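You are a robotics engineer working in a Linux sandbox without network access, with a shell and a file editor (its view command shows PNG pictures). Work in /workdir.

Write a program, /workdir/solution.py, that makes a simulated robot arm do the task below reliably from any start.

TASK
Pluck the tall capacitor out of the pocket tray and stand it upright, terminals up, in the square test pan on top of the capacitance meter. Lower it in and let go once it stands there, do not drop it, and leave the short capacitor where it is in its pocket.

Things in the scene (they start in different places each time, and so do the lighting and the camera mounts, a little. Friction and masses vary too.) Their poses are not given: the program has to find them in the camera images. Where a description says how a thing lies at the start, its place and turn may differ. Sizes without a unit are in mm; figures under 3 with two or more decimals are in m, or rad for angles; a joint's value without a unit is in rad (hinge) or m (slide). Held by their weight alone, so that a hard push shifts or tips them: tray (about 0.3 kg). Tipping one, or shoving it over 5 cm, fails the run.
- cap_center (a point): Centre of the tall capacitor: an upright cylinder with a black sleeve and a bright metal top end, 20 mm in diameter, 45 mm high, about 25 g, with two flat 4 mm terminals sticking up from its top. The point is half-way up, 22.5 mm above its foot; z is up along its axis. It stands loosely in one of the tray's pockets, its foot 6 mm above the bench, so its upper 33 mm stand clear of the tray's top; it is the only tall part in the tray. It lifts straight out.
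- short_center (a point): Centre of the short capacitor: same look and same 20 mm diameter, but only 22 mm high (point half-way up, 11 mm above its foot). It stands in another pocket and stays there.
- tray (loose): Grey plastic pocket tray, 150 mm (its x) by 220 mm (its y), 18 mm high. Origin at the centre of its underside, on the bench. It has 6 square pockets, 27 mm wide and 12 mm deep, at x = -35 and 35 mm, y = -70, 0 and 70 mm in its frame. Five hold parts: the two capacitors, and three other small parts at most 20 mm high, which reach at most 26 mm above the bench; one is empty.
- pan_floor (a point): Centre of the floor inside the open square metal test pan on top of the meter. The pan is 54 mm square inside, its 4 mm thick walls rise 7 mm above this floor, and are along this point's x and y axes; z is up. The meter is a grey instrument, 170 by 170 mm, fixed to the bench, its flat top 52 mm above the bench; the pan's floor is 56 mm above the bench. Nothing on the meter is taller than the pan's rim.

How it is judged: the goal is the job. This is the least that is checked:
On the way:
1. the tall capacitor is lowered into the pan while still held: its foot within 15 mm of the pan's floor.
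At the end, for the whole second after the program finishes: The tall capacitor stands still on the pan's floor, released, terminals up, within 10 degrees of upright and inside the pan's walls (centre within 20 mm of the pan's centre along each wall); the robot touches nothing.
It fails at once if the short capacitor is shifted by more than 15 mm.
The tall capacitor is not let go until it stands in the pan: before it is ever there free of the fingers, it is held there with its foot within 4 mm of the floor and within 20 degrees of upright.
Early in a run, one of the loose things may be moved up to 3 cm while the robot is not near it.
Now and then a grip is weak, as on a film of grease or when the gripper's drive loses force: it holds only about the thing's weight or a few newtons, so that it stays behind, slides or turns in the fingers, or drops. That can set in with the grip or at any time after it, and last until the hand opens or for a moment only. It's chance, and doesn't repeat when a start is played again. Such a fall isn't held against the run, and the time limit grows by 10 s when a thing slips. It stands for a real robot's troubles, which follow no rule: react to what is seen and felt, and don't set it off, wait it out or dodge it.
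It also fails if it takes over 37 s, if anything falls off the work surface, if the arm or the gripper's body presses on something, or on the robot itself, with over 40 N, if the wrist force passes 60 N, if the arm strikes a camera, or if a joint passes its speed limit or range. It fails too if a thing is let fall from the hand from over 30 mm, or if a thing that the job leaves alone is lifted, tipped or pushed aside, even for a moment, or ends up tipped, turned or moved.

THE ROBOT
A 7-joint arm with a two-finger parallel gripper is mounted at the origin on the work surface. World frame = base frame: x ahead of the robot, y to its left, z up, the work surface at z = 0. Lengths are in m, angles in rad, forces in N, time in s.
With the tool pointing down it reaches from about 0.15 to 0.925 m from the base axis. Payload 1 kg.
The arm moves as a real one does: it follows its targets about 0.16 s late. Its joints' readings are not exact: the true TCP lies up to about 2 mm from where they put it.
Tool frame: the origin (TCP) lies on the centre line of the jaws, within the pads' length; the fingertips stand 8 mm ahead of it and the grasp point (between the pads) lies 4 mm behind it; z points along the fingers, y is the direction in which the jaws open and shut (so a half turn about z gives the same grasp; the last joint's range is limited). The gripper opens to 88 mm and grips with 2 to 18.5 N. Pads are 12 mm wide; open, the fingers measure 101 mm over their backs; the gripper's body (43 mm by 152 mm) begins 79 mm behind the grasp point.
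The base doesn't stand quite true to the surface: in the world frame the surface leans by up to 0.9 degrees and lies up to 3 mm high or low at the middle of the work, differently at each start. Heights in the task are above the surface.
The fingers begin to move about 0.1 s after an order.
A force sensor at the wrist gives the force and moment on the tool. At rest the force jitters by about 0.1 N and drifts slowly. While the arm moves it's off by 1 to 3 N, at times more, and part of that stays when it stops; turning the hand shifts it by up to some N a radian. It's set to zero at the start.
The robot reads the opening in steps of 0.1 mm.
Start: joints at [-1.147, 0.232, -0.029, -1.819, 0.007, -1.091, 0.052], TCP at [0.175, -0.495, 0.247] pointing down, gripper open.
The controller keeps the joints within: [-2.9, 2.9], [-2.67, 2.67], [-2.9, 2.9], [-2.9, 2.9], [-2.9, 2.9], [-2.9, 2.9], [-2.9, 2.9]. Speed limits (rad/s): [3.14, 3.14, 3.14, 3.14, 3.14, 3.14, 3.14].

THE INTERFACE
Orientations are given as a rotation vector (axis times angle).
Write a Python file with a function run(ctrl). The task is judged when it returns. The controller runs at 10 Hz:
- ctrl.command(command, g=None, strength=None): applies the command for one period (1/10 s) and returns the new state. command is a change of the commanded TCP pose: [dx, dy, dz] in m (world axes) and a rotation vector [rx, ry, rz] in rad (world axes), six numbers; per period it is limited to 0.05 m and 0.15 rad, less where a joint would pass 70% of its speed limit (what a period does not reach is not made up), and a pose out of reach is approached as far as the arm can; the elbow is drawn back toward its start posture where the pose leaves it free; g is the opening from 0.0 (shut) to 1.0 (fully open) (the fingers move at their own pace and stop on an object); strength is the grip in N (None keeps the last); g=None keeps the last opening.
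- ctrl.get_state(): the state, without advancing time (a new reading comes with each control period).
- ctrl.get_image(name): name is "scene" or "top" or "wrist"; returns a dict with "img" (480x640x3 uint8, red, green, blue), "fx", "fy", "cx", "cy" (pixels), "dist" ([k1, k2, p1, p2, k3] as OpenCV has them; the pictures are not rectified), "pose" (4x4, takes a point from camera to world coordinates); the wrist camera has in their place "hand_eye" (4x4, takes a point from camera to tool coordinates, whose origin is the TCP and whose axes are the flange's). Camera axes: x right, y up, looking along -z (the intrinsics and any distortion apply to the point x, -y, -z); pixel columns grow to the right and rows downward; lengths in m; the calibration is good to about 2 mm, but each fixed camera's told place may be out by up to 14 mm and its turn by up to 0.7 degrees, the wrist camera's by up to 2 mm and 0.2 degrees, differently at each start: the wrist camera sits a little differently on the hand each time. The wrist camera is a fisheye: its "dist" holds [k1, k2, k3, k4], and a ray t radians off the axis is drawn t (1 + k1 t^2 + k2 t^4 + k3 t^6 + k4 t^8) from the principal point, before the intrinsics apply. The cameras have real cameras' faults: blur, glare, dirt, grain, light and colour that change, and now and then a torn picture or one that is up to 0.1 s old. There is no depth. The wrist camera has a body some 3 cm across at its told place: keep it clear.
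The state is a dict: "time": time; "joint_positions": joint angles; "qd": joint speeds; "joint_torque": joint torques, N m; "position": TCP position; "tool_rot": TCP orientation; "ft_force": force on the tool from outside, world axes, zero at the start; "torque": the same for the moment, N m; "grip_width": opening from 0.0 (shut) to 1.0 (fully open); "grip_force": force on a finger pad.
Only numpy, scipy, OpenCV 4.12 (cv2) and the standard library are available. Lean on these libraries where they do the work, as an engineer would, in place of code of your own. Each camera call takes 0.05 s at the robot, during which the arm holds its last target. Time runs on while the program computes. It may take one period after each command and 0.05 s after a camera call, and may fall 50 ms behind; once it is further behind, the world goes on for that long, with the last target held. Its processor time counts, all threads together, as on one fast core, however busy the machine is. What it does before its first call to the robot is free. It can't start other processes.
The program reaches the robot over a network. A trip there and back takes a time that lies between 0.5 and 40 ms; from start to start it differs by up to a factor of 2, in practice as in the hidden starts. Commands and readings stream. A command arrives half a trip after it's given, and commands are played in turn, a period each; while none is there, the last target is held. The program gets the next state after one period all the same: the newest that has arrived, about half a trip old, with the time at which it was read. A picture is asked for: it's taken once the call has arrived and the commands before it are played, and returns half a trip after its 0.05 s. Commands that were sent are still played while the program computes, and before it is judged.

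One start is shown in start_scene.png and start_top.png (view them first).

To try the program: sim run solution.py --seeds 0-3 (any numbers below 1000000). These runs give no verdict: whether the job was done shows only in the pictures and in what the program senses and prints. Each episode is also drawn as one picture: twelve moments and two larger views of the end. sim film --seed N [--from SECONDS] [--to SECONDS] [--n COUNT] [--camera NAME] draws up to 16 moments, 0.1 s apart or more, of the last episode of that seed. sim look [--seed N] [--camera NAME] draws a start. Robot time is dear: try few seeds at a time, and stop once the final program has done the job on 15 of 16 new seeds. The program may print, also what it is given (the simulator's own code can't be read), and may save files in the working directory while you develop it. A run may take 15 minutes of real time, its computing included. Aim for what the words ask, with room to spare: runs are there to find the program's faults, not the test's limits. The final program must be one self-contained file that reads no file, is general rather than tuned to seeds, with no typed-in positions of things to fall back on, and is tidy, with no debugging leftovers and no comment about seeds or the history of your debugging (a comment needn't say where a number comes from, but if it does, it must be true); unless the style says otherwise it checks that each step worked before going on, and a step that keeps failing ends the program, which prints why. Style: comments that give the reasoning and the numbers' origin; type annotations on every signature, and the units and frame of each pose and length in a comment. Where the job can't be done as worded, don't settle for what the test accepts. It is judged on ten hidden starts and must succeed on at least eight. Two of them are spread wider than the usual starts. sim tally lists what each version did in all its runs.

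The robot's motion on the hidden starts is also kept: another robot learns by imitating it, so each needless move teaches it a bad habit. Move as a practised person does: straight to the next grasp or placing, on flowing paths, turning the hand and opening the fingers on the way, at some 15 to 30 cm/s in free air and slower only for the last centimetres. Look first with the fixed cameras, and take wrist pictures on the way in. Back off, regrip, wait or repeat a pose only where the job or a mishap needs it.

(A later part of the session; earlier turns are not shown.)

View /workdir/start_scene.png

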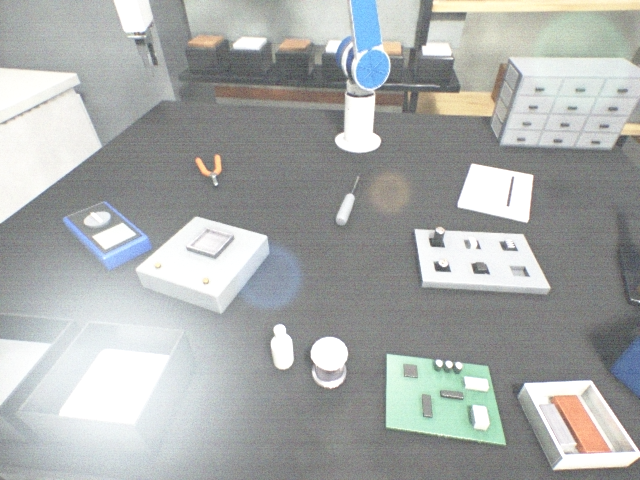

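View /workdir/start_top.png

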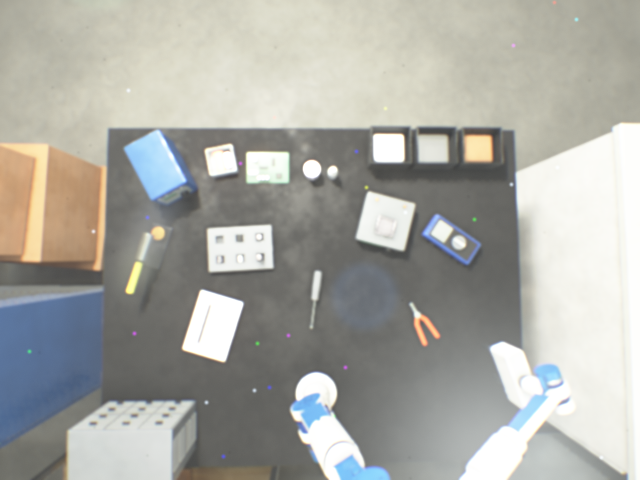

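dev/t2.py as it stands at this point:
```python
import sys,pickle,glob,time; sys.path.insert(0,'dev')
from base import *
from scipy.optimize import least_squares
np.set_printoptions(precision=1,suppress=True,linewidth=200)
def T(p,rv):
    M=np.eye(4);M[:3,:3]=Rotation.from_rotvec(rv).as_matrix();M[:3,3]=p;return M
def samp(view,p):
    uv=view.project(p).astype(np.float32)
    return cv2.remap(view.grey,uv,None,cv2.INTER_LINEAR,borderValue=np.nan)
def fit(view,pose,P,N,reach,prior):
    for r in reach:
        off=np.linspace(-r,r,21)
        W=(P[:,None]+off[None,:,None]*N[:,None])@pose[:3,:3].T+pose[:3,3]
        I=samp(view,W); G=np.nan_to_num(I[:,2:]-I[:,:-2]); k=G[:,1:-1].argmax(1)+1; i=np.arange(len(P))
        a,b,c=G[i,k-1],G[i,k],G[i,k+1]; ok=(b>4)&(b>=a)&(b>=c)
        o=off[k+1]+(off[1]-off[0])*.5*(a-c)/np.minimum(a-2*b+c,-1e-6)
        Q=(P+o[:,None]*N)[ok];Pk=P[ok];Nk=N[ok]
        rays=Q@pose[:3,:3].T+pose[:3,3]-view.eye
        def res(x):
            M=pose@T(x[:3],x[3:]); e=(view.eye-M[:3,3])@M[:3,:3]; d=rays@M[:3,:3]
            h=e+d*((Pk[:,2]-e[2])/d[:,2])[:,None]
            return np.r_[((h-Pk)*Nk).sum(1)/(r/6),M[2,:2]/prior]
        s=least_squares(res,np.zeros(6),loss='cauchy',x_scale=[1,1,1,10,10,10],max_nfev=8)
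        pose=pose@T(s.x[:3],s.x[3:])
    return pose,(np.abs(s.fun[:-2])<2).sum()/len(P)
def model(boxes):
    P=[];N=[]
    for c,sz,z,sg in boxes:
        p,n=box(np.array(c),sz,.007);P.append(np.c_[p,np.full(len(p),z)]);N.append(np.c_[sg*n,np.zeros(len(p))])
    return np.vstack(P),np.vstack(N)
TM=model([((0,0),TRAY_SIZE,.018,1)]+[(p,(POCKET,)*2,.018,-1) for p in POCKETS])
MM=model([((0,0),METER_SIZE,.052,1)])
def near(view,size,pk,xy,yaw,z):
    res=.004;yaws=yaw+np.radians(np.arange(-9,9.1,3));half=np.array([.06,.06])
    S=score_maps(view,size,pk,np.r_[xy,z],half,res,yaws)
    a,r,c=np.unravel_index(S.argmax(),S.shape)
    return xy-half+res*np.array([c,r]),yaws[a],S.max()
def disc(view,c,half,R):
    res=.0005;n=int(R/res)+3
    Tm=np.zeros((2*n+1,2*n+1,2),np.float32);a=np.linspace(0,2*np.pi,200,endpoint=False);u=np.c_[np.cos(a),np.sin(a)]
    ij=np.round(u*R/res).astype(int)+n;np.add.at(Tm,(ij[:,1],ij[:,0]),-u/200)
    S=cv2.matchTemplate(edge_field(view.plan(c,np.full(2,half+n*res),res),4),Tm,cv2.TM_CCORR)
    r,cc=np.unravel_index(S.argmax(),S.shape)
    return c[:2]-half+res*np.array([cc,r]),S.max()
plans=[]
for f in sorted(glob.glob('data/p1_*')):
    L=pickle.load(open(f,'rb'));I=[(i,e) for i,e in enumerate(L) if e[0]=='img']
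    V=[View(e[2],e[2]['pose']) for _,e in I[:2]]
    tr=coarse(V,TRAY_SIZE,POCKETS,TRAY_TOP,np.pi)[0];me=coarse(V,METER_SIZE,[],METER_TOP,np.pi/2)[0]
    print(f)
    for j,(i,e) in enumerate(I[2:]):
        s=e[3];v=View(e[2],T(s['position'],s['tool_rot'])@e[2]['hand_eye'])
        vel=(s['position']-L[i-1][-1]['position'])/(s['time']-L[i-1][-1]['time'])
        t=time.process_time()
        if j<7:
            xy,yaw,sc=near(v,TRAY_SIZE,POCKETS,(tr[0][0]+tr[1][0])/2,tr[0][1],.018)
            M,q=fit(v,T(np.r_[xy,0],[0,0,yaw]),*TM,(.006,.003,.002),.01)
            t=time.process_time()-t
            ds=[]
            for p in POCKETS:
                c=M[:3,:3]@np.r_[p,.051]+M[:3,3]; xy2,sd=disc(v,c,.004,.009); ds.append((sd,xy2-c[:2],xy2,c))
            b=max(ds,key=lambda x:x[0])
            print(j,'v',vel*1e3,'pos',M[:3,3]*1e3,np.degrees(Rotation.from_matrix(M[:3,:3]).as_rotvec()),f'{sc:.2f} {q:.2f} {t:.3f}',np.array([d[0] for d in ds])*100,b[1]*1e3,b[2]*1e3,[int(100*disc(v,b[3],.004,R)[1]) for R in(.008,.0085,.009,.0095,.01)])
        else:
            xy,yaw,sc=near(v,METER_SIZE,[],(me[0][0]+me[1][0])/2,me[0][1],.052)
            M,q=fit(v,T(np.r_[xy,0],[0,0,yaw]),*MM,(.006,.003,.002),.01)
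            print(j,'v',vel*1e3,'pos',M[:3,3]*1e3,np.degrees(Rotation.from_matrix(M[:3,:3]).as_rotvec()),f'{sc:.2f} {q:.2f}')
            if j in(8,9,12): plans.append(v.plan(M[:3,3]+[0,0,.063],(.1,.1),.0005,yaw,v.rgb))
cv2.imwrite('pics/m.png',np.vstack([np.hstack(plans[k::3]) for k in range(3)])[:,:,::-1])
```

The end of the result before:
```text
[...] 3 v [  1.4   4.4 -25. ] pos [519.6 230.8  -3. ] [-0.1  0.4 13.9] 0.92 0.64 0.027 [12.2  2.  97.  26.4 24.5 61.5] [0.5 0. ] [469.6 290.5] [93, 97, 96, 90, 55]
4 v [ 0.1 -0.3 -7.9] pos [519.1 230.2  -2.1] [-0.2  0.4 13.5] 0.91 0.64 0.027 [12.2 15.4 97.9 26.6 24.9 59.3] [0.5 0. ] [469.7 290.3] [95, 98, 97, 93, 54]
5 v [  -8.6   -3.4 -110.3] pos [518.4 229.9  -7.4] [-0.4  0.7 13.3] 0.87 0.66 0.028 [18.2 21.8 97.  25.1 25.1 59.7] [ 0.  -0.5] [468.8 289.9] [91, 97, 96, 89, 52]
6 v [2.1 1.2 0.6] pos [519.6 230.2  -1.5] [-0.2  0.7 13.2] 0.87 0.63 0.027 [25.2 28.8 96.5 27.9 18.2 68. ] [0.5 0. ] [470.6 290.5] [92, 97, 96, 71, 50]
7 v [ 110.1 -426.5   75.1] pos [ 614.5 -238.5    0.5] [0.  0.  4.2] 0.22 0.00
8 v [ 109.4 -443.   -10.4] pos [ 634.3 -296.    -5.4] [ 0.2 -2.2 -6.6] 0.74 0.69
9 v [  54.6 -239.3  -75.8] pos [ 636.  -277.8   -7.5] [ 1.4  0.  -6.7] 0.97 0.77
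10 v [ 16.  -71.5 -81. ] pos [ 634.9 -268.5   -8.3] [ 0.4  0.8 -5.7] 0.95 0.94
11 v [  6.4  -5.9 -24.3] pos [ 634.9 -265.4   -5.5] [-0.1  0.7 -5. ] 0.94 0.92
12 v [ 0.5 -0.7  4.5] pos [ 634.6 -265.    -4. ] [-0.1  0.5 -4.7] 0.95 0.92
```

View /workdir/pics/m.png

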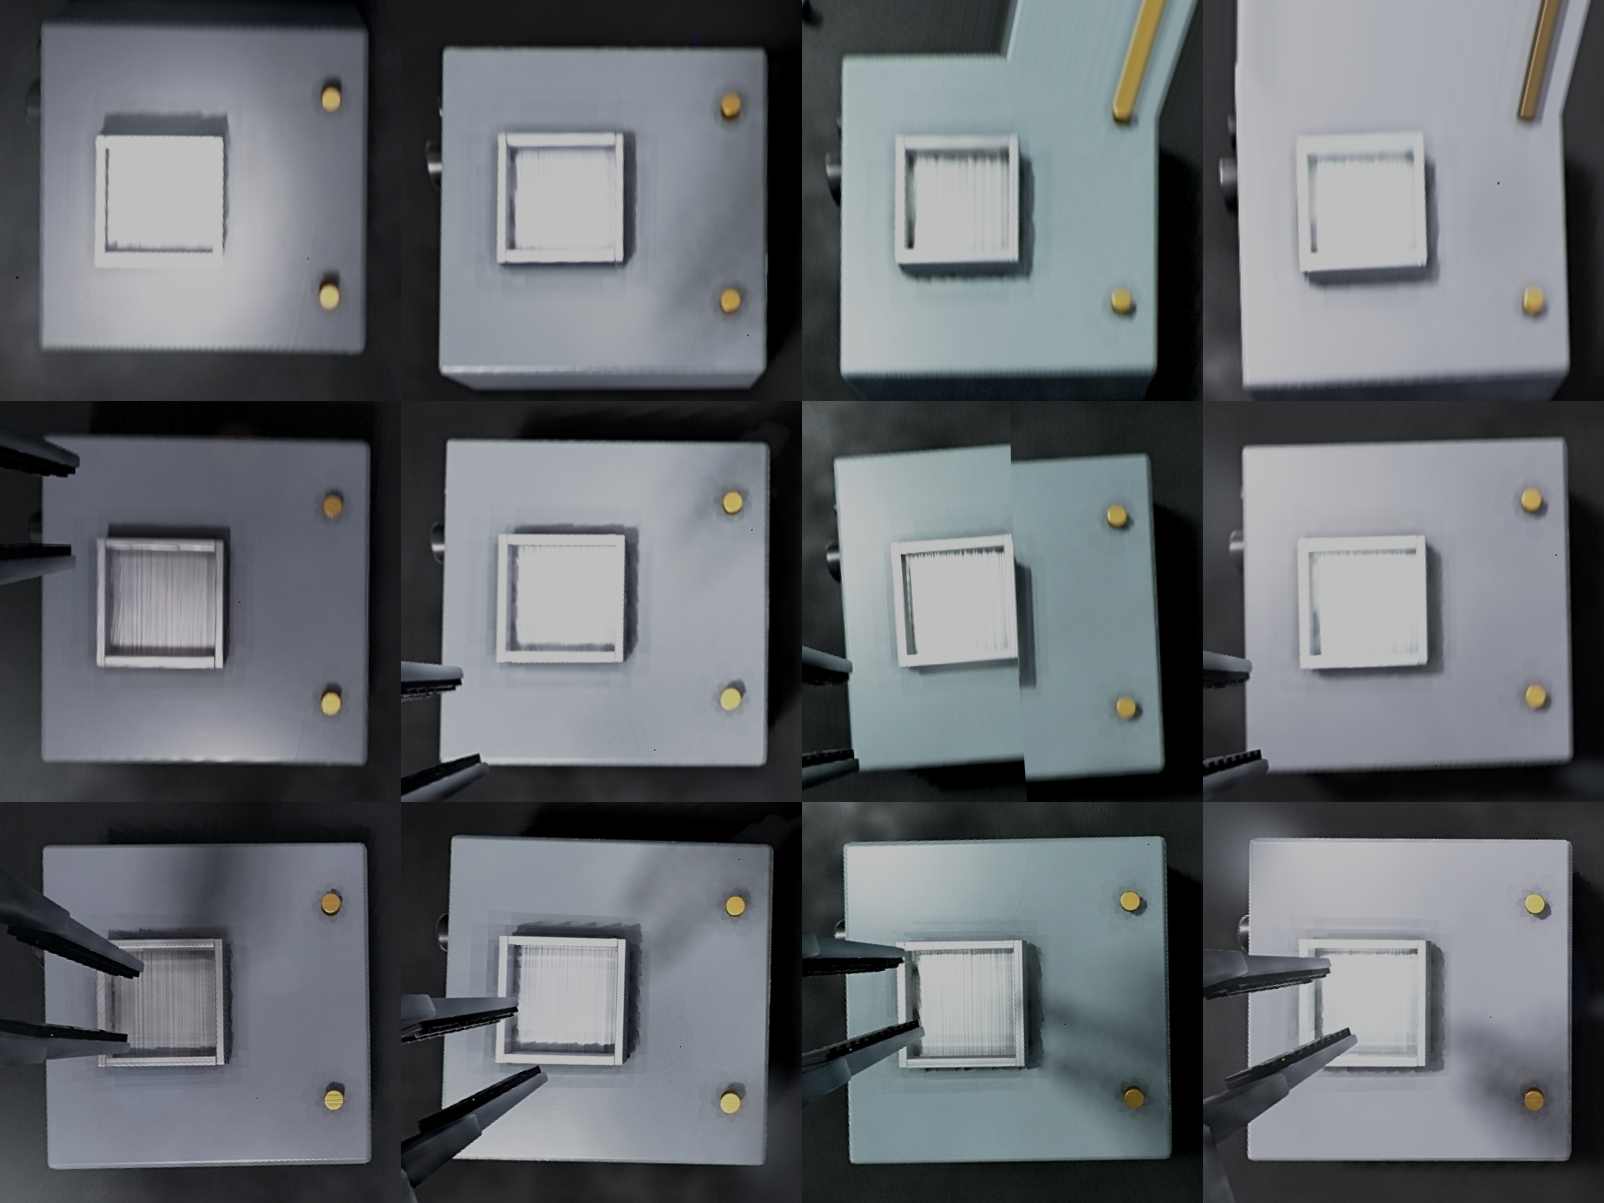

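```bash
cd /workdir; cat > solution.py <<'E'
from __future__ import annotations

from dataclasses import dataclass
from typing import Any, Callable, Sequence

import cv2
import numpy as np
from scipy.optimize import least_squares
from scipy.spatial.transform import Rotation

Array = np.ndarray
UP = np.array([0.0, 0.0, 1.0])

CAP_RADIUS = 0.010
CAP_LENGTH = 0.045
DISC_RADIUS = 0.0087
TRAY_SIZE = (0.150, 0.220)
TRAY_TOP = 0.018
POCKET_WIDTH = 0.027
POCKET_FLOOR = 0.006
POCKETS = np.array([(x, y) for x in (-0.035, 0.035) for y in (-0.07, 0.0, 0.07)])
METER_FACE = 0.167
METER_TOP = 0.052
PAN_FLOOR = 0.056
PAN_RIM = 0.063
PAN_INNER = 0.054
PAN_OUTER = 0.062

PERIOD = 0.1
MAX_OPENING = 0.088
OPENING = 0.044
GRIP = 12.0
GRASP_HEIGHT = 0.026
CRUISE = 0.28
ACCEL = 0.5
TURN_RATE = 1.0
PICTURE_AGE = 0.055


class Failure(Exception):
    pass


def pose_of(position: Array, rotation: Rotation) -> Array:
    pose = np.eye(4)
    pose[:3, :3], pose[:3, 3] = rotation.as_matrix(), position
    return pose


def carry(pose: Array, points: Array) -> Array:
    return np.asarray(points) @ pose[:3, :3].T + pose[:3, 3]


def about_z(angle: float) -> Rotation:
    return Rotation.from_rotvec(angle * UP)


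def yaw_of(pose: Array) -> float:
    return float(np.arctan2(pose[1, 0], pose[0, 0]))


def norm(vector: Array) -> float:
    return float(np.linalg.norm(vector))


def pointing_down(place: Array) -> Rotation:
    return about_z(np.arctan2(place[1], place[0])) * Rotation.from_euler("x", np.pi)


class View:
    def __init__(self, shot: dict[str, Any], tool: Array | None = None, velocity: Array = np.zeros(3)) -> None:
        self.lens = cv2 if tool is None else cv2.fisheye
        pose = shot["pose"] if tool is None else tool @ shot["hand_eye"]
        self.tool, self.velocity = tool, velocity
        self.eye = pose[:3, 3]
        self.to_camera = (pose[:3, :3] * [1, -1, -1]).T
        self.matrix = np.array([[shot["fx"], 0, shot["cx"]], [0, shot["fy"], shot["cy"]], [0, 0, 1.0]])
        self.dist = np.asarray(shot["dist"], float)
        self.rgb = shot["img"]
        self.grey = cv2.GaussianBlur(cv2.cvtColor(self.rgb, cv2.COLOR_RGB2GRAY).astype(np.float32), (0, 0), 0.8)

    def project(self, points: Array) -> Array:
        rays = ((points - self.eye) @ self.to_camera.T).reshape(-1, 1, 3)
        pixels = self.lens.projectPoints(rays, np.zeros(3), np.zeros(3), self.matrix, self.dist)[0]
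        return pixels.reshape(*points.shape[:-1], 2).astype(np.float32)

    def sample(self, points: Array) -> Array:
        return cv2.remap(self.grey, self.project(points), None, cv2.INTER_LINEAR, borderValue=np.nan)

    def plan(self, frame: Array, half: Array, cell: float) -> Array:
        axes = frame[:3, :2] * cell
        to_ray = self.to_camera @ np.column_stack([axes, frame[:3, 3] - axes @ half - self.eye])
        size = tuple(int(n) for n in 2 * half + 1)
        maps = self.lens.initUndistortRectifyMap(
            self.matrix, self.dist, np.eye(3), np.linalg.inv(to_ray), size, cv2.CV_32FC1)
        return cv2.remap(self.grey, *maps, cv2.INTER_LINEAR, borderMode=cv2.BORDER_REPLICATE)


@dataclass
class Outline:
    points: Array
    normals: Array
    height: float

    @staticmethod
    def of_boxes(boxes: Sequence[tuple[Sequence[float], Sequence[float], float]], height: float) -> Outline:
        points, normals = [], []
        for centre, size, sign in boxes:
            for across, along in ((0, 1), (1, 0)):
                spots = np.linspace(-0.5, 0.5, int(size[along] / 0.001))[2:-2] * size[along]
                for side in (-1, 1):
                    out = side * np.eye(3)[across]
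                    points.append(np.r_[centre, 0] + out * size[across] / 2 + np.outer(spots, np.eye(3)[along]))
                    normals.append(np.tile(-sign * out, (len(spots), 1)))
        return Outline(np.vstack(points), np.vstack(normals), height)

    @staticmethod
    def of_disc(radius: float) -> Outline:
        angles = np.linspace(0, 2 * np.pi, 180, endpoint=False)
        out = np.column_stack([np.cos(angles), np.sin(angles), 0 * angles])
        return Outline(radius * out, -out, 0.0)

    def template(self, yaw: float, cell: float) -> Array:
        turn = about_z(yaw).as_matrix()[:2]
        half = int(np.linalg.norm(self.points, axis=1).max() / cell) + 2
        columns, rows = (np.round(self.points @ turn.T / cell).astype(int) + half).T
        template = np.zeros((2 * half + 1, 2 * half + 1, 2), np.float32)
        np.add.at(template, (rows, columns), self.normals @ turn.T / len(rows))
        return template


TRAY = Outline.of_boxes([((0, 0), TRAY_SIZE, 1)] + [(p, (POCKET_WIDTH,) * 2, -1) for p in POCKETS], TRAY_TOP)
METER = Outline.of_boxes([((0, 0), (METER_FACE,) * 2, 1)], METER_TOP)
PAN = Outline.of_boxes([((0, 0), (PAN_OUTER,) * 2, 1)], PAN_RIM)
DISC = Outline.of_disc(DISC_RADIUS)


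def score_maps(view: View, outline: Outline, frame: Array, reach: Array, cell: float, yaws: Array) -> Array:
    templates = [outline.template(yaw, cell) for yaw in yaws]
    plane = frame @ pose_of(outline.height * UP, Rotation.identity())
    plan = cv2.GaussianBlur(view.plan(plane, reach + len(templates[0]) // 2, cell), (0, 0), 0.8)
    slope = np.dstack([cv2.Sobel(plan, cv2.CV_32F, dx, 1 - dx, scale=1 / 8) for dx in (1, 0)])
    slope /= np.sqrt((slope ** 2).sum(axis=2, keepdims=True) + 2.5 ** 2)
    return np.array([cv2.matchTemplate(slope, template, cv2.TM_CCORR) for template in templates])


def match(view: View, outline: Outline, guess: Array, reach: float, cell: float,
          yaws: Array = np.zeros(1)) -> tuple[Array, float]:
    cells = np.full(2, round(reach / cell))
    scores = score_maps(view, outline, guess, cells, cell, yaws)
    turn, row, column = np.unravel_index(scores.argmax(), scores.shape)
    shift = np.r_[([column, row] - cells) * cell, 0]
    return guess @ pose_of(shift, about_z(yaws[turn])), float(scores.max())


def survey(views: Sequence[View], outline: Outline, symmetry: float) -> tuple[Array, float]:
    cell, cells = 0.005, np.array([70, 110])
    area = pose_of(np.array([0.5, 0, 0]), Rotation.identity())
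    yaws = np.arange(-symmetry / 2, symmetry / 2 - 1e-6, np.radians(5))
    slack = np.ones((9, 9), np.uint8)
    scores = np.mean([[cv2.dilate(s, slack) for s in score_maps(view, outline, area, cells, cell, yaws)]
                      for view in views], axis=0)
    turn = np.unravel_index(scores.argmax(), scores.shape)[0]
    row, column = np.argwhere(scores[turn] == scores.max()).mean(axis=0)
    return area @ pose_of(np.r_[([column, row] - cells) * cell, 0], about_z(yaws[turn])), float(scores.max())


def fit(view: View, outline: Outline, pose: Array, reaches: Sequence[float], stride: int,
        prior: Callable[[Array], Array]) -> tuple[Array, float]:
    points, normals = outline.points[::stride] + outline.height * UP, outline.normals[::stride]
    rows = np.arange(len(points))
    for reach in reaches:
        offsets = np.linspace(-reach, reach, 21)
        profiles = view.sample(carry(pose, points[:, None] + offsets[:, None] * normals[:, None]))
        rise = np.nan_to_num(profiles[:, 2:] - profiles[:, :-2])
        peak = rise[:, 1:-1].argmax(axis=1) + 1
        before, at, after = (rise[rows, peak + k] for k in (-1, 0, 1))
        seen = (at > 3) & (at >= before) & (at >= after)
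        if seen.sum() < 10:
            return pose, 0.0
        between = 0.5 * (before - after) / np.minimum(before - 2 * at + after, -1e-6)
        found = points + (offsets[peak + 1] + between * reach / 10)[:, None] * normals
        rays = carry(pose, found[seen]) - view.eye

        def moved(change: Array) -> Array:
            return pose @ pose_of(change[:3], Rotation.from_rotvec(change[3:]))

        def misses(change: Array) -> Array:
            trial = moved(change)
            eye, along = (view.eye - trial[:3, 3]) @ trial[:3, :3], rays @ trial[:3, :3]
            hits = eye + along * ((outline.height - eye[2]) / along[:, 2])[:, None]
            return np.r_[((hits - points[seen]) * normals[seen]).sum(axis=1) / (reach / 6), prior(trial)]

        best = least_squares(misses, np.zeros(6), loss="cauchy", x_scale=[1, 1, 1, 10, 10, 10], max_nfev=8)
        pose = moved(best.x)
    return pose, float((np.abs(best.fun[:seen.sum()]) < 2).sum() / len(points))


def level(pose: Array) -> Array:
    return pose[:2, 2] / 0.01


def locate(view: View, outline: Outline, guess: Array, reach: float) -> Array | None:
    flat = pose_of(guess[:3, 3], about_z(yaw_of(guess)))
    rough, score = match(view, outline, flat, reach, 0.004, np.radians(np.arange(-12, 13, 3)))
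    pose, share = fit(view, outline, rough, (0.006, 0.003, 0.002), 7, level)
    print(f"   locate {score:.2f} {share:.2f}", np.round(pose[:3, 3] * 1e3, 1), np.round(np.degrees(pose[:2, 2]), 1))
    if score < 0.55 or share < 0.4 or abs(pose[2, 3]) > 0.025 or norm(pose[:2, 2]) > np.radians(3):
        return None
    return pose


def tallest_pocket(view: View, tray: Array) -> int:
    shades = []
    for pocket in carry(tray, np.c_[POCKETS, np.zeros(len(POCKETS))]):
        toward = (view.eye - pocket) * [1, 1, 0]
        toward /= norm(toward)
        side = np.cross(UP, toward)
        sleeve = np.array([[pocket + 0.009 * toward + u * side + z * UP for u in (-0.004, 0, 0.004)]
                           for z in np.linspace(0.022, 0.046, 9)])
        shades.append(np.percentile(view.sample(sleeve), 80))
    print("   shades", np.round(shades))
    return int(np.argmin(shades))


def held_top(view: View, expected: Array) -> Array | None:
    """Pose of the top in tool frame."""
    best, best_score = None, 0.0
    for slide in (-0.006, 0.0, 0.007, 0.014, 0.021):
        guess = view.tool @ expected @ pose_of(-slide * UP, Rotation.identity())
        pose, score = match(view, DISC, guess, 0.005, 0.0005)
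        if score > best_score:
            best, best_score = pose, score
    to_tool = np.linalg.inv(view.tool)

    def prior(pose: Array) -> Array:
        local = to_tool @ pose
        return np.r_[local[1, 2] / 0.02, local[1, 0] / 0.02]

    pose, share = fit(view, DISC, best, (0.002, 0.001), 3, prior)
    local = to_tool @ pose
    print(f"   held {best_score:.2f} {share:.2f}", np.round(local[:3, 3] * 1e3, 1), np.round(np.degrees(local[:2, 2]), 1))
    return local if best_score > 0.6 and share > 0.5 else None


class Arm:
    def __init__(self, ctrl: Any) -> None:
        self.ctrl = ctrl
        self.state = ctrl.get_state()
        self.target = np.array(self.state["position"])
        self.aim = Rotation.from_rotvec(self.state["tool_rot"])
        self.speed = 0.0

    @property
    def position(self) -> Array:
        return np.asarray(self.state["position"])

    @property
    def width(self) -> float:
        return self.state["grip_width"] * MAX_OPENING

    @property
    def push(self) -> float:
        return float(self.state["ft_force"][2])

    def step(self, target: Array | None = None, aim: Rotation | None = None, opening: float | None = None) -> None:
        target = self.target if target is None else target
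        aim = self.aim if aim is None else aim
        change = np.r_[target - self.target, (aim * self.aim.inv()).as_rotvec()]
        self.state = self.ctrl.command(change, g=None if opening is None else opening / MAX_OPENING, strength=GRIP)
        self.target, self.aim, self.speed = target, aim, norm(change[:3]) / PERIOD

    def look(self) -> View:
        before = self.state
        shot = self.ctrl.get_image("wrist")
        self.state = after = self.ctrl.get_state()
        span = max(after["time"] - before["time"], 0.01)
        velocity = (after["position"] - before["position"]) / span
        last = Rotation.from_rotvec(after["tool_rot"])
        spin = (last * Rotation.from_rotvec(before["tool_rot"]).inv()).as_rotvec() / span
        tool = pose_of(after["position"] - PICTURE_AGE * velocity, Rotation.from_rotvec(-PICTURE_AGE * spin) * last)
        return View(shot, tool, velocity)


class Move:
    def __init__(self, arm: Arm, via: Sequence[Array], aim: Rotation, opening: float | None = None,
                 end_speed: float = 0.03) -> None:
        self.arm, self.opening, self.end_speed = arm, opening, end_speed
        corners = [arm.target, *via]
        path = [corners[0]]
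        u = np.linspace(0, 1, 20)[:, None]
        for a, b, c in zip(corners, corners[1:], corners[2:]):
            enter, leave = (b + (p - b) * min(0.5, 0.12 / max(norm(p - b), 1e-6)) for p in (a, c))
            path.extend((1 - u) ** 2 * enter + 2 * u * (1 - u) * b + u ** 2 * leave)
        self.path = np.array([*path, corners[-1]])
        self.along = np.r_[0, np.cumsum(np.linalg.norm(np.diff(self.path, axis=0), axis=1))]
        self.done, self.speed = 0.0, arm.speed
        self.goal, self.offset = self.path[-1], np.zeros(3)
        self.first_aim, self.turn = arm.aim, (aim * arm.aim.inv()).as_rotvec()
        straight = [0.5 * norm((b - a)[2:]) if norm((b - a)[:2]) < 1e-6 else 0.0
                    for a, b in (corners[:2], corners[-2:])]
        self.turning = (straight[0], max(self.along[-1] - straight[1] - 0.03, straight[0] + 1e-3))

    @property
    def left(self) -> float:
        return float(self.along[-1] - self.done)

    @property
    def arrived(self) -> bool:
        return self.left < 1e-6 and norm(self.arm.target - self.goal) < 0.0005

    def advance(self, stop_short: float = 0.0) -> None:
        self.speed = min(self.speed + ACCEL * PERIOD, CRUISE, self.end_speed + 1.6 * self.left,
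                         max(self.left - stop_short, 0) / PERIOD)
        self.done += self.speed * PERIOD
        error = self.goal - self.path[-1] - self.offset
        self.offset = self.offset + error * min(0.45, 0.010 / max(norm(error), 1e-6))
        point = np.array([np.interp(self.done, self.along, axis) for axis in self.path.T])
        u = np.interp(self.done, self.turning, (0, 1))
        self.arm.step(point + self.offset, Rotation.from_rotvec(self.turn * u * u * (3 - 2 * u)) * self.first_aim,
                      self.opening)

    def finish(self) -> None:
        while not self.arrived:
            self.advance()


def run(ctrl: Any) -> None:
    cv2.setNumThreads(1)
    arm = Arm(ctrl)
    scene, top = View(ctrl.get_image("scene")), View(ctrl.get_image("top"))
    tray, s1 = survey((scene, top), TRAY, np.pi)
    meter, s2 = survey((scene, top), METER, np.pi / 2)
    seen, s3 = match(scene, TRAY, tray, 0.03, 0.002, np.radians(np.arange(-4, 5)))
    print("survey", s1, s2, s3)
    pocket = np.r_[POCKETS[tallest_pocket(scene, seen)], POCKET_FLOOR]
    foot = carry(tray, pocket)
    goal = foot + GRASP_HEIGHT * UP
    move = Move(arm, [np.r_[goal[:2], 0.19], goal], pointing_down(goal), OPENING)
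    marks, heights, sure = [0.29, 0.18, 0.10, 0.065], [], False
    while not move.arrived:
        move.advance(0.0 if sure else 0.045)
        if (marks and move.left < marks[0]) or (not marks and not sure):
            marks = marks[1:]
            view = arm.look()
            found = locate(view, TRAY, tray, 0.07)
            if found is None:
                continue
            tray = found
            disc, score = match(view, DISC, tray @ pose_of(pocket + CAP_LENGTH * UP, Rotation.identity()), 0.0045, 0.0005)
            heights.append(carry(tray, pocket)[2])
            foot = np.r_[disc[:2, 3] if score > 0.7 else carry(tray, pocket)[:2], np.median(heights)]
            move.goal = foot + GRASP_HEIGHT * UP
            sure = not marks and score > 0.7 and norm(view.velocity[:2]) < 0.02
            print(f"{arm.state['time']:.2f} disc {score:.2f}", np.round(foot * 1e3, 1), np.round(view.velocity * 1e3), round(heights[-1] * 1e3, 1))
    for _ in range(8):
        last = arm.width
        arm.step(opening=0.0)
        if arm.state["grip_force"] > 1 and abs(last - arm.width) < 0.0005:
            break
    print("grip", arm.width, arm.state["grip_force"], arm.state["ft_force"])
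    grip = np.linalg.inv(pose_of(arm.position, arm.aim)) @ pose_of(foot + CAP_LENGTH * UP, arm.aim * Rotation.from_euler("x", np.pi))
    held_top(arm.look(), grip)
    floor = carry(meter, PAN_FLOOR * UP)
    goal = floor + (GRASP_HEIGHT + 0.005) * UP
    high = goal[2] + 0.05
    move = Move(arm, [np.r_[arm.target[:2], high], np.r_[goal[:2], high], goal], pointing_down(goal), end_speed=0.02)
    marks, heights = [move.left - 0.03, 0.17, 0.10, 0.05, 0.02], []
    while not move.arrived:
        move.advance()
        if marks and move.left < marks[0]:
            marks = marks[1:]
            view = arm.look()
            held_top(view, grip)
            if move.left > 0.17:
                continue
            found = locate(view, METER, meter, 0.06)
            if found is None:
                continue
            meter = found
            pan, score = match(view, PAN, meter, 0.05, 0.001)
            heights.append(carry(pan, PAN_FLOOR * UP)[2])
            floor = np.r_[carry(pan, PAN_FLOOR * UP)[:2], np.median(heights)]
            move.goal = floor + (GRASP_HEIGHT + 0.005) * UP
            print(f"{arm.state['time']:.2f} pan {score:.2f}", np.round(floor * 1e3, 1), np.round((np.linalg.inv(meter) @ pan)[:2, 3] * 1e3), round(heights[-1] * 1e3, 1))
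    base = arm.push
    for _ in range(10):
        arm.step(arm.target - 0.0015 * UP)
        print("  down", round((arm.target[2] - floor[2] - GRASP_HEIGHT) * 1e3, 1), round((arm.position[2] - floor[2] - GRASP_HEIGHT) * 1e3, 1), round(arm.push - base, 1))
        if arm.push - base > 2.5:
            break
    arm.step(np.r_[arm.target[:2], arm.position[2] - 0.0005])
    print("  hold", round((arm.position[2] - floor[2] - GRASP_HEIGHT) * 1e3, 1), round(arm.push - base, 1))
    held_top(arm.look(), grip)
    for _ in range(3):
        arm.step(opening=OPENING)
        print("  open", round(arm.width * 1e3, 1), round(arm.push - base, 1))
    Move(arm, [arm.target + 0.07 * UP], arm.aim).finish()
    view = arm.look()
    disc, score = match(view, DISC, pose_of(floor + CAP_LENGTH * UP, Rotation.identity()), 0.017, 0.0005)
    print("end", score, np.round((disc[:3, 3] - floor) * 1e3, 1))
E
cat > dev/rec_tail.py <<'E'

_run = run
class _Rec:
    def __init__(s, c): s.c=c; s.log=[]
    def get_state(s): return s.c.get_state()
    def command(s, cmd, g=None, strength=None):
        st=s.c.command(cmd,g=g,strength=strength); s.log.append(('c',np.array(cmd),g,st)); return st
    def get_image(s, n):
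        b=s.c.get_state(); x=s.c.get_image(n); s.log.append(('img',n,x,b,s.c.get_state())); return x
def run(ctrl):
    import pickle,time,traceback
    r=_Rec(ctrl)
    try: _run(r)
    except Exception: traceback.print_exc(); print(traceback.format_exc())
    finally:
        f=f'data/r_{time.time_ns()}.pkl'; pickle.dump(r.log,open(f,'wb')); print(f)
E
cat solution.py dev/rec_tail.py > dev/run.py; sim run dev/run.py --seeds 4-7
```

```text
seed 4: ran (12.67 s, 0.37 s of it while the program computed)
  peaks (forces smoothed over 0.04 s; joint_speed as a share of its limit): {'wrist_N': 10.4, 'joint_speed': 0.16}
  printed:
    survey 0.8290249705314636 0.9823326468467712 0.8960315585136414
       shades [ 50. 149. 237. 253. 243. 131.]
       locate 0.46 0.26 [600.8 264.6   2. ] [0.1 0.3]
       locate 0.55 0.45 [ 6.033e+02  2.738e+02 -1.000e-01] [-0.5 -0.8]
    3.50 disc 0.98 [548.9 220.1   4.6] [120. 242. -54.] 4.6
       locate 0.69 0.50 [607.  277.9  -7. ] [ 3.3 -0.8]
       locate 0.76 0.56 [605.5 272.5 -10. ] [ 1.2 -0.3]
    4.12 disc 0.99 [551.5 219.3   0.8] [  38.   13. -152.] -3.1
       locate 0.71 0.56 [ 6.030e+02  2.709e+02 -6.000e-01] [ 1.2 -0.2]
    4.28 disc 0.99 [549.  217.7   4.6] [  14.    2. -111.] 6.4
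    grip 0.019646209714026325 11.99820265173912 [ 1.44257159 -0.16527957 -0.50820207]
       held 0.95 1.00 [  0.4   0.5 -17.7] [2.7 0.3]
       held 0.89 0.67 [  5.4  -0.2 -26.5] [ 2.8 11.2]
       held 0.97 0.98 [  1.5   0.5 -19.6] [ 1.7 -0.1]
       locate 0.74 0.48 [ 518.1 -267.     5.4] [-0.3  1.8]
    7.36 pan 0.73 [ 498.2 -261.2   61.1] [-20.  -1.] 61.1
       held 1.00 0.98 [  0.4   0.5 -17.9] [ 2.3 -1.1]
       locate 0.89 0.74 [ 531.1 -241.6    2.2] [-0.8  0.3]
    7.72 pan 0.99 [ 510.7 -237.3   59.5] [-20.   0.] 57.9
       held 1.00 1.00 [  0.2   0.6 -17.5] [ 2.6 -1.7]
       locate 0.88 0.83 [ 530.7 -240.3    1.5] [ 0.7 -0.6]
    8.08 pan 0.89 [ 510.6 -237.7   57.9] [-21.  -1.] 57.8
       held 0.99 0.97 [  0.    0.6 -17.2] [ 3.  -2.3]
       locate 0.95 0.87 [ 531.6 -243.4   -2.8] [ 0.9 -0.2]
    8.54 pan 0.70 [ 513.  -239.6   57.8] [-20.  -0.] 53.5
      down 3.5 6.1 -0.4
      down 2.0 5.1 -0.1
      down 0.5 3.6 -0.4
      down -1.0 2.1 0.2
      down -2.5 0.6 -0.0
      down -4.0 -1.0 -0.2
      down -5.5 -1.4 6.5
      hold -1.4 10.1
       held 0.79 0.67 [  3.    0.7 -22.8] [ 3.4 -9.8]
      open 19.6 4.8
      open 29.8 -0.3
      open 41.9 -0.3
    end 0.8497925400733948 [ 3. -2. 45.]
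    data/r_1799220622022579046.pkl
seed 5: ran (11.91 s, 0.28 s of it while the program computed)
  peaks (forces smoothed over 0.04 s; joint_speed as a share of its limit): {'wrist_N': 7.43, 'joint_speed': 0.13}
  printed:
    survey 0.8019770383834839 0.9837770462036133 0.9139920473098755
       shades [252. 197. 187. 111.  53. 164.]
       locate 0.89 0.68 [ 588.9 -235.7   -3.4] [-0.4  0.2]
    2.06 disc 0.97 [ 623.5 -229.3    2.8] [237. 144. -29.] 2.8
       locate 0.87 0.68 [ 601.8 -226.7   -8.2] [0.2 0.6]
    2.52 disc 0.99 [ 6.364e+02 -2.197e+02  2.000e-01] [ 224.  128. -100.] -2.4
       locate 0.75 0.65 [ 588.3 -236.1   -5.1] [ 1.8 -0.6]
    2.88 disc 0.99 [ 6.237e+02 -2.295e+02 -1.000e-01] [  93.   71. -205.] -0.1
       locate 0.80 0.58 [ 588.6 -236.    -3.9] [ 0.3 -1.1]
    3.14 disc 0.99 [ 624.  -229.3    1. ] [ -38.  -34. -142.] 2.0
       locate 0.75 0.57 [ 588.4 -236.4   -5.2] [ 0.4 -1. ]
    3.31 disc 0.99 [ 623.9 -229.7    0.7] [ -8. -10. -76.] 0.7
    grip 0.019646209714026325 11.96188598871231 [-0.48418196 -0.25909673 -0.01403037]
       held 0.95 1.00 [ -0.4   0.9 -16.6] [-0.7  1.7]
       held 0.92 0.97 [ -0.3   0.9 -16.7] [-1.1  2.2]
       held 0.95 0.98 [  0.8   1.  -19. ] [-0.1 -3.4]
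       locate 0.85 0.55 [559.  317.3   3.1] [-2.1  0.1]
    6.79 pan 0.98 [540.1 324.2  58.5] [-18.   2.] 58.5
       held 0.95 0.98 [ -0.2   1.  -17.2] [ 0.9 -2. ]
       locate 0.99 0.93 [555.4 327.4   2.8] [-0.1 -0.6]
    7.06 pan 1.00 [536.2 333.   58.7] [-20.   1.] 58.8
       held 0.59 0.67 [ -0.5   1.  -15.6] [-5.9 -0.1]
       locate 0.94 0.89 [558.5 320.    2.2] [0. 0.]
    7.52 pan 0.93 [539.3 325.4  58.5] [-20.   0.] 58.2
       held 0.61 0.67 [ -0.3   1.  -16. ] [-6.2  0.6]
       locate 0.95 0.91 [558.2 320.7   1.5] [ 0.4 -0.5]
    7.98 pan 0.76 [539.  324.8  58.3] [-20.  -1.] 57.7
      down 3.5 6.6 0.1
      down 2.0 5.1 -0.5
      down 0.5 3.5 0.2
      down -1.0 1.9 0.4
      down -2.5 0.4 0.1
      down -4.0 -0.2 6.2
      hold -0.2 7.1
       held 0.62 0.52 [ -1.8   1.  -12.8] [2.1 5.5]
      open 19.6 2.0
      open 29.8 0.3
      open 41.9 0.2
    end 0.841130793094635 [ 1.5 -0.5 45. ]
    data/r_1799220620194539423.pkl
seed 6: ran (14.26 s, 0.33 s of it while the program computed)
  peaks (forces smoothed over 0.04 s; joint_speed as a share of its limit): {'wrist_N': 9.45, 'joint_speed': 0.16}
  printed:
    survey 0.8225785493850708 0.9851424694061279 0.9220044612884521
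       shades [255. 254.  68. 248. 154. 134.]
       locate 0.54 0.34 [599.4 254.8   4.4] [-0.2 -0.7]
       locate 0.69 0.56 [598.5 254.4   3. ] [0.9 0.9]
    3.77 disc 0.99 [540.4 305.7   9.1] [108. 258. -61.] 9.1
       locate 0.84 0.67 [605.5 267.5  -9.7] [ 1.5 -0.5]
    4.13 disc 0.98 [546.7 318.6   3.7] [  52.  119. -187.] -1.8
       locate 0.82 0.64 [599.6 253.9   2. ] [ 1.6 -0.1]
    4.40 disc 0.98 [541.2 306.3   9.1] [  30.   43. -167.] 9.7
       locate 0.87 0.62 [599.5 253.5   2.9] [ 1.2 -0.2]
    4.56 disc 0.89 [541.2 306.    9.4] [ 18.   7. -77.] 10.4
    grip 0.019646209714026325 11.990333497524261 [-1.50544926 -0.28949296  0.02181446]
       held 0.91 0.82 [  1.4   1.  -18.4] [2.2 2.7]
       held 0.97 0.95 [  1.7   1.  -19.1] [3.2 1.4]
       held 0.99 1.00 [  2.1   1.  -19.9] [3.  2.4]
       locate 0.75 0.63 [ 514.4 -244.1    3.5] [-0.3 -0.6]
    7.94 pan 0.97 [ 494.  -244.5   59.4] [-20.  -2.] 59.4
       held 0.99 1.00 [  1.9   1.  -19.5] [2.  1.5]
       locate 0.97 0.84 [ 514.3 -246.2    3.6] [-0.1 -0.1]
    8.31 pan 0.99 [ 494.2 -245.2   59.5] [-20.  -1.] 59.6
       held 0.99 1.00 [  1.4   1.1 -18.7] [3.  0.6]
       locate 0.95 0.90 [ 514.3 -245.8    3.4] [ 0.8 -0.3]
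    8.77 pan 0.87 [ 494.1 -244.8   59.6] [-21.  -1.] 59.7
       held 0.95 0.85 [  1.    1.1 -18. ] [ 3.8 -0.3]
       locate 0.96 0.91 [ 5.149e+02 -2.492e+02 -4.000e-01] [ 1.  -0.3]
    9.12 pan 0.69 [ 558.2 -304.4   59.5] [ 48. -50.] 54.6
      down 3.5 5.7 0.3
      down 2.0 5.0 0.4
      down 0.5 4.0 0.2
      down -1.0 2.7 0.1
      down -2.5 0.9 0.8
      down -4.0 -0.8 0.9
      down -5.5 -2.4 0.7
      down -7.0 -3.9 0.4
      down -8.5 -5.4 0.7
      down -10.0 -5.6 6.3
      hold -5.7 10.0
       held 0.78 0.65 [  1.1   1.1 -17.5] [-0.2 -0.2]
      open 19.6 5.9
      open 29.8 0.7
      open 41.9 0.5
    end 0.9639936685562134 [ 4. -3. 45.]
    data/r_1799220622397165475.pkl
seed 7: ran (11.29 s, 0.36 s of it while the program computed)
  peaks (forces smoothed over 0.04 s; joint_speed as a share of its limit): {'wrist_N': 11.04, 'joint_speed': 0.14}
  printed:
    survey 0.7690463066101074 0.9760406017303467 0.8553532361984253
       shades [217. 147. 100.  48. 131. 121.]
       locate 0.89 0.74 [ 538.3 -168.5    1.8] [-0.4 -0.2]
    2.02 disc 0.95 [ 581.8 -233.3    7.8] [231. 153. -31.] 7.8
       locate 0.83 0.72 [ 539.8 -166.8    1.3] [ 0.1 -0.1]
    2.49 disc 0.99 [ 583.6 -231.8    7.4] [209. 129. -97.] 7.1
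       locate 0.76 0.62 [ 545.4 -162.5  -10.5] [ 0.5 -0.4]
    2.85 disc 0.99 [ 589.3 -227.7    7.1] [  80.   47. -190.] -5.4
       locate 0.59 0.46 [ 539.7 -167.2    1.4] [ 0.9 -0.9]
    3.11 disc 0.99 [ 582.7 -232.3    6.4] [  14.   10. -142.] 5.7
    grip 0.019646209714026325 11.973397135734558 [-0.11086796  0.0361749   0.81803409]
       held 0.83 0.83 [ -1.4  -0.1 -13.2] [-0.8 -1.9]
       held 0.77 0.80 [ -1.4  -0.1 -13. ] [-1.2 -2. ]
       held 0.99 0.93 [ -0.6  -0.  -14.8] [2.  0.2]
       locate 0.74 0.61 [522.1 260.7   6.9] [-2.2 -0.9]
    6.29 pan 0.94 [501.3 256.4  62.1] [-19.   1.] 62.1
       held 0.99 0.95 [ -0.5  -0.  -14.8] [1.3 1.2]
       locate 0.90 0.47 [524.5 259.2   4.1] [ 0.1 -0.4]
    6.65 pan 0.99 [505.4 247.8  61.1] [-21.  -7.] 60.0
       held 0.98 0.93 [ -0.6  -0.  -14.8] [1.8 0.5]
       locate 0.92 0.91 [529.3 245.1   4.4] [ 0.  -0.4]
    7.01 pan 0.88 [509.5 241.8  60.4] [-20.   1.] 60.4
       held 0.95 0.83 [ -1.1   0.  -13.5] [-0.5  2.3]
       locate 0.95 0.94 [529.2 245.9   3.8] [ 0.3 -0.9]
    7.47 pan 0.74 [508.8 241.1  60.2] [-21.   0.] 59.8
      down 3.5 6.8 -0.5
      down 2.0 4.9 -1.4
      down 0.5 3.3 -1.2
      down -1.0 1.7 0.9
      down -2.5 1.6 8.9
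      hold 1.6 9.7
       held 0.95 0.83 [ -1.4   0.1 -13.2] [2.2 2.7]
      open 19.6 2.1
      open 29.8 -0.6
      open 41.9 -0.5
    end 0.9249428510665894 [ 1.5  0.5 45. ]
    data/r_1799220620023722361.pkl
seed 4 drawn, picture: /workdir/pics/film_10_4.png
seed 5 drawn, picture: /workdir/pics/film_10_5.png
seed 6 drawn, picture: /workdir/pics/film_10_6.png
seed 7 drawn, picture: /workdir/pics/film_10_7.png
4 run
```

View /workdir/pics/film_10_6.png

```bash
cd /workdir; cat > dev/sheet.py <<'E'
import pickle,sys,cv2,numpy as np
L=pickle.load(open(sys.argv[1],'rb'))
I=[e for e in L if e[0]=='img']
sel=[int(a) for a in sys.argv[2:]] or range(2,len(I))
im=[]
for k in sel:
    x=I[k][2]['img'][:,:,::-1].copy(); cv2.putText(x,f"{k} t={I[k][4]['time']:.2f}",(5,20),0,.7,(0,255,255),2); im.append(x)
c=3 if len(im)<=9 else 4
while len(im)%c: im.append(im[0]*0)
m=np.vstack([np.hstack(im[k:k+c]) for k in range(0,len(im),c)])
if c==4: m=cv2.resize(m,None,fx=.75,fy=.75,interpolation=cv2.INTER_AREA)
cv2.imwrite('pics/m.png',m)
E
python3 dev/sheet.py data/r_1799220622022579046.pkl
```

View /workdir/pics/m.png

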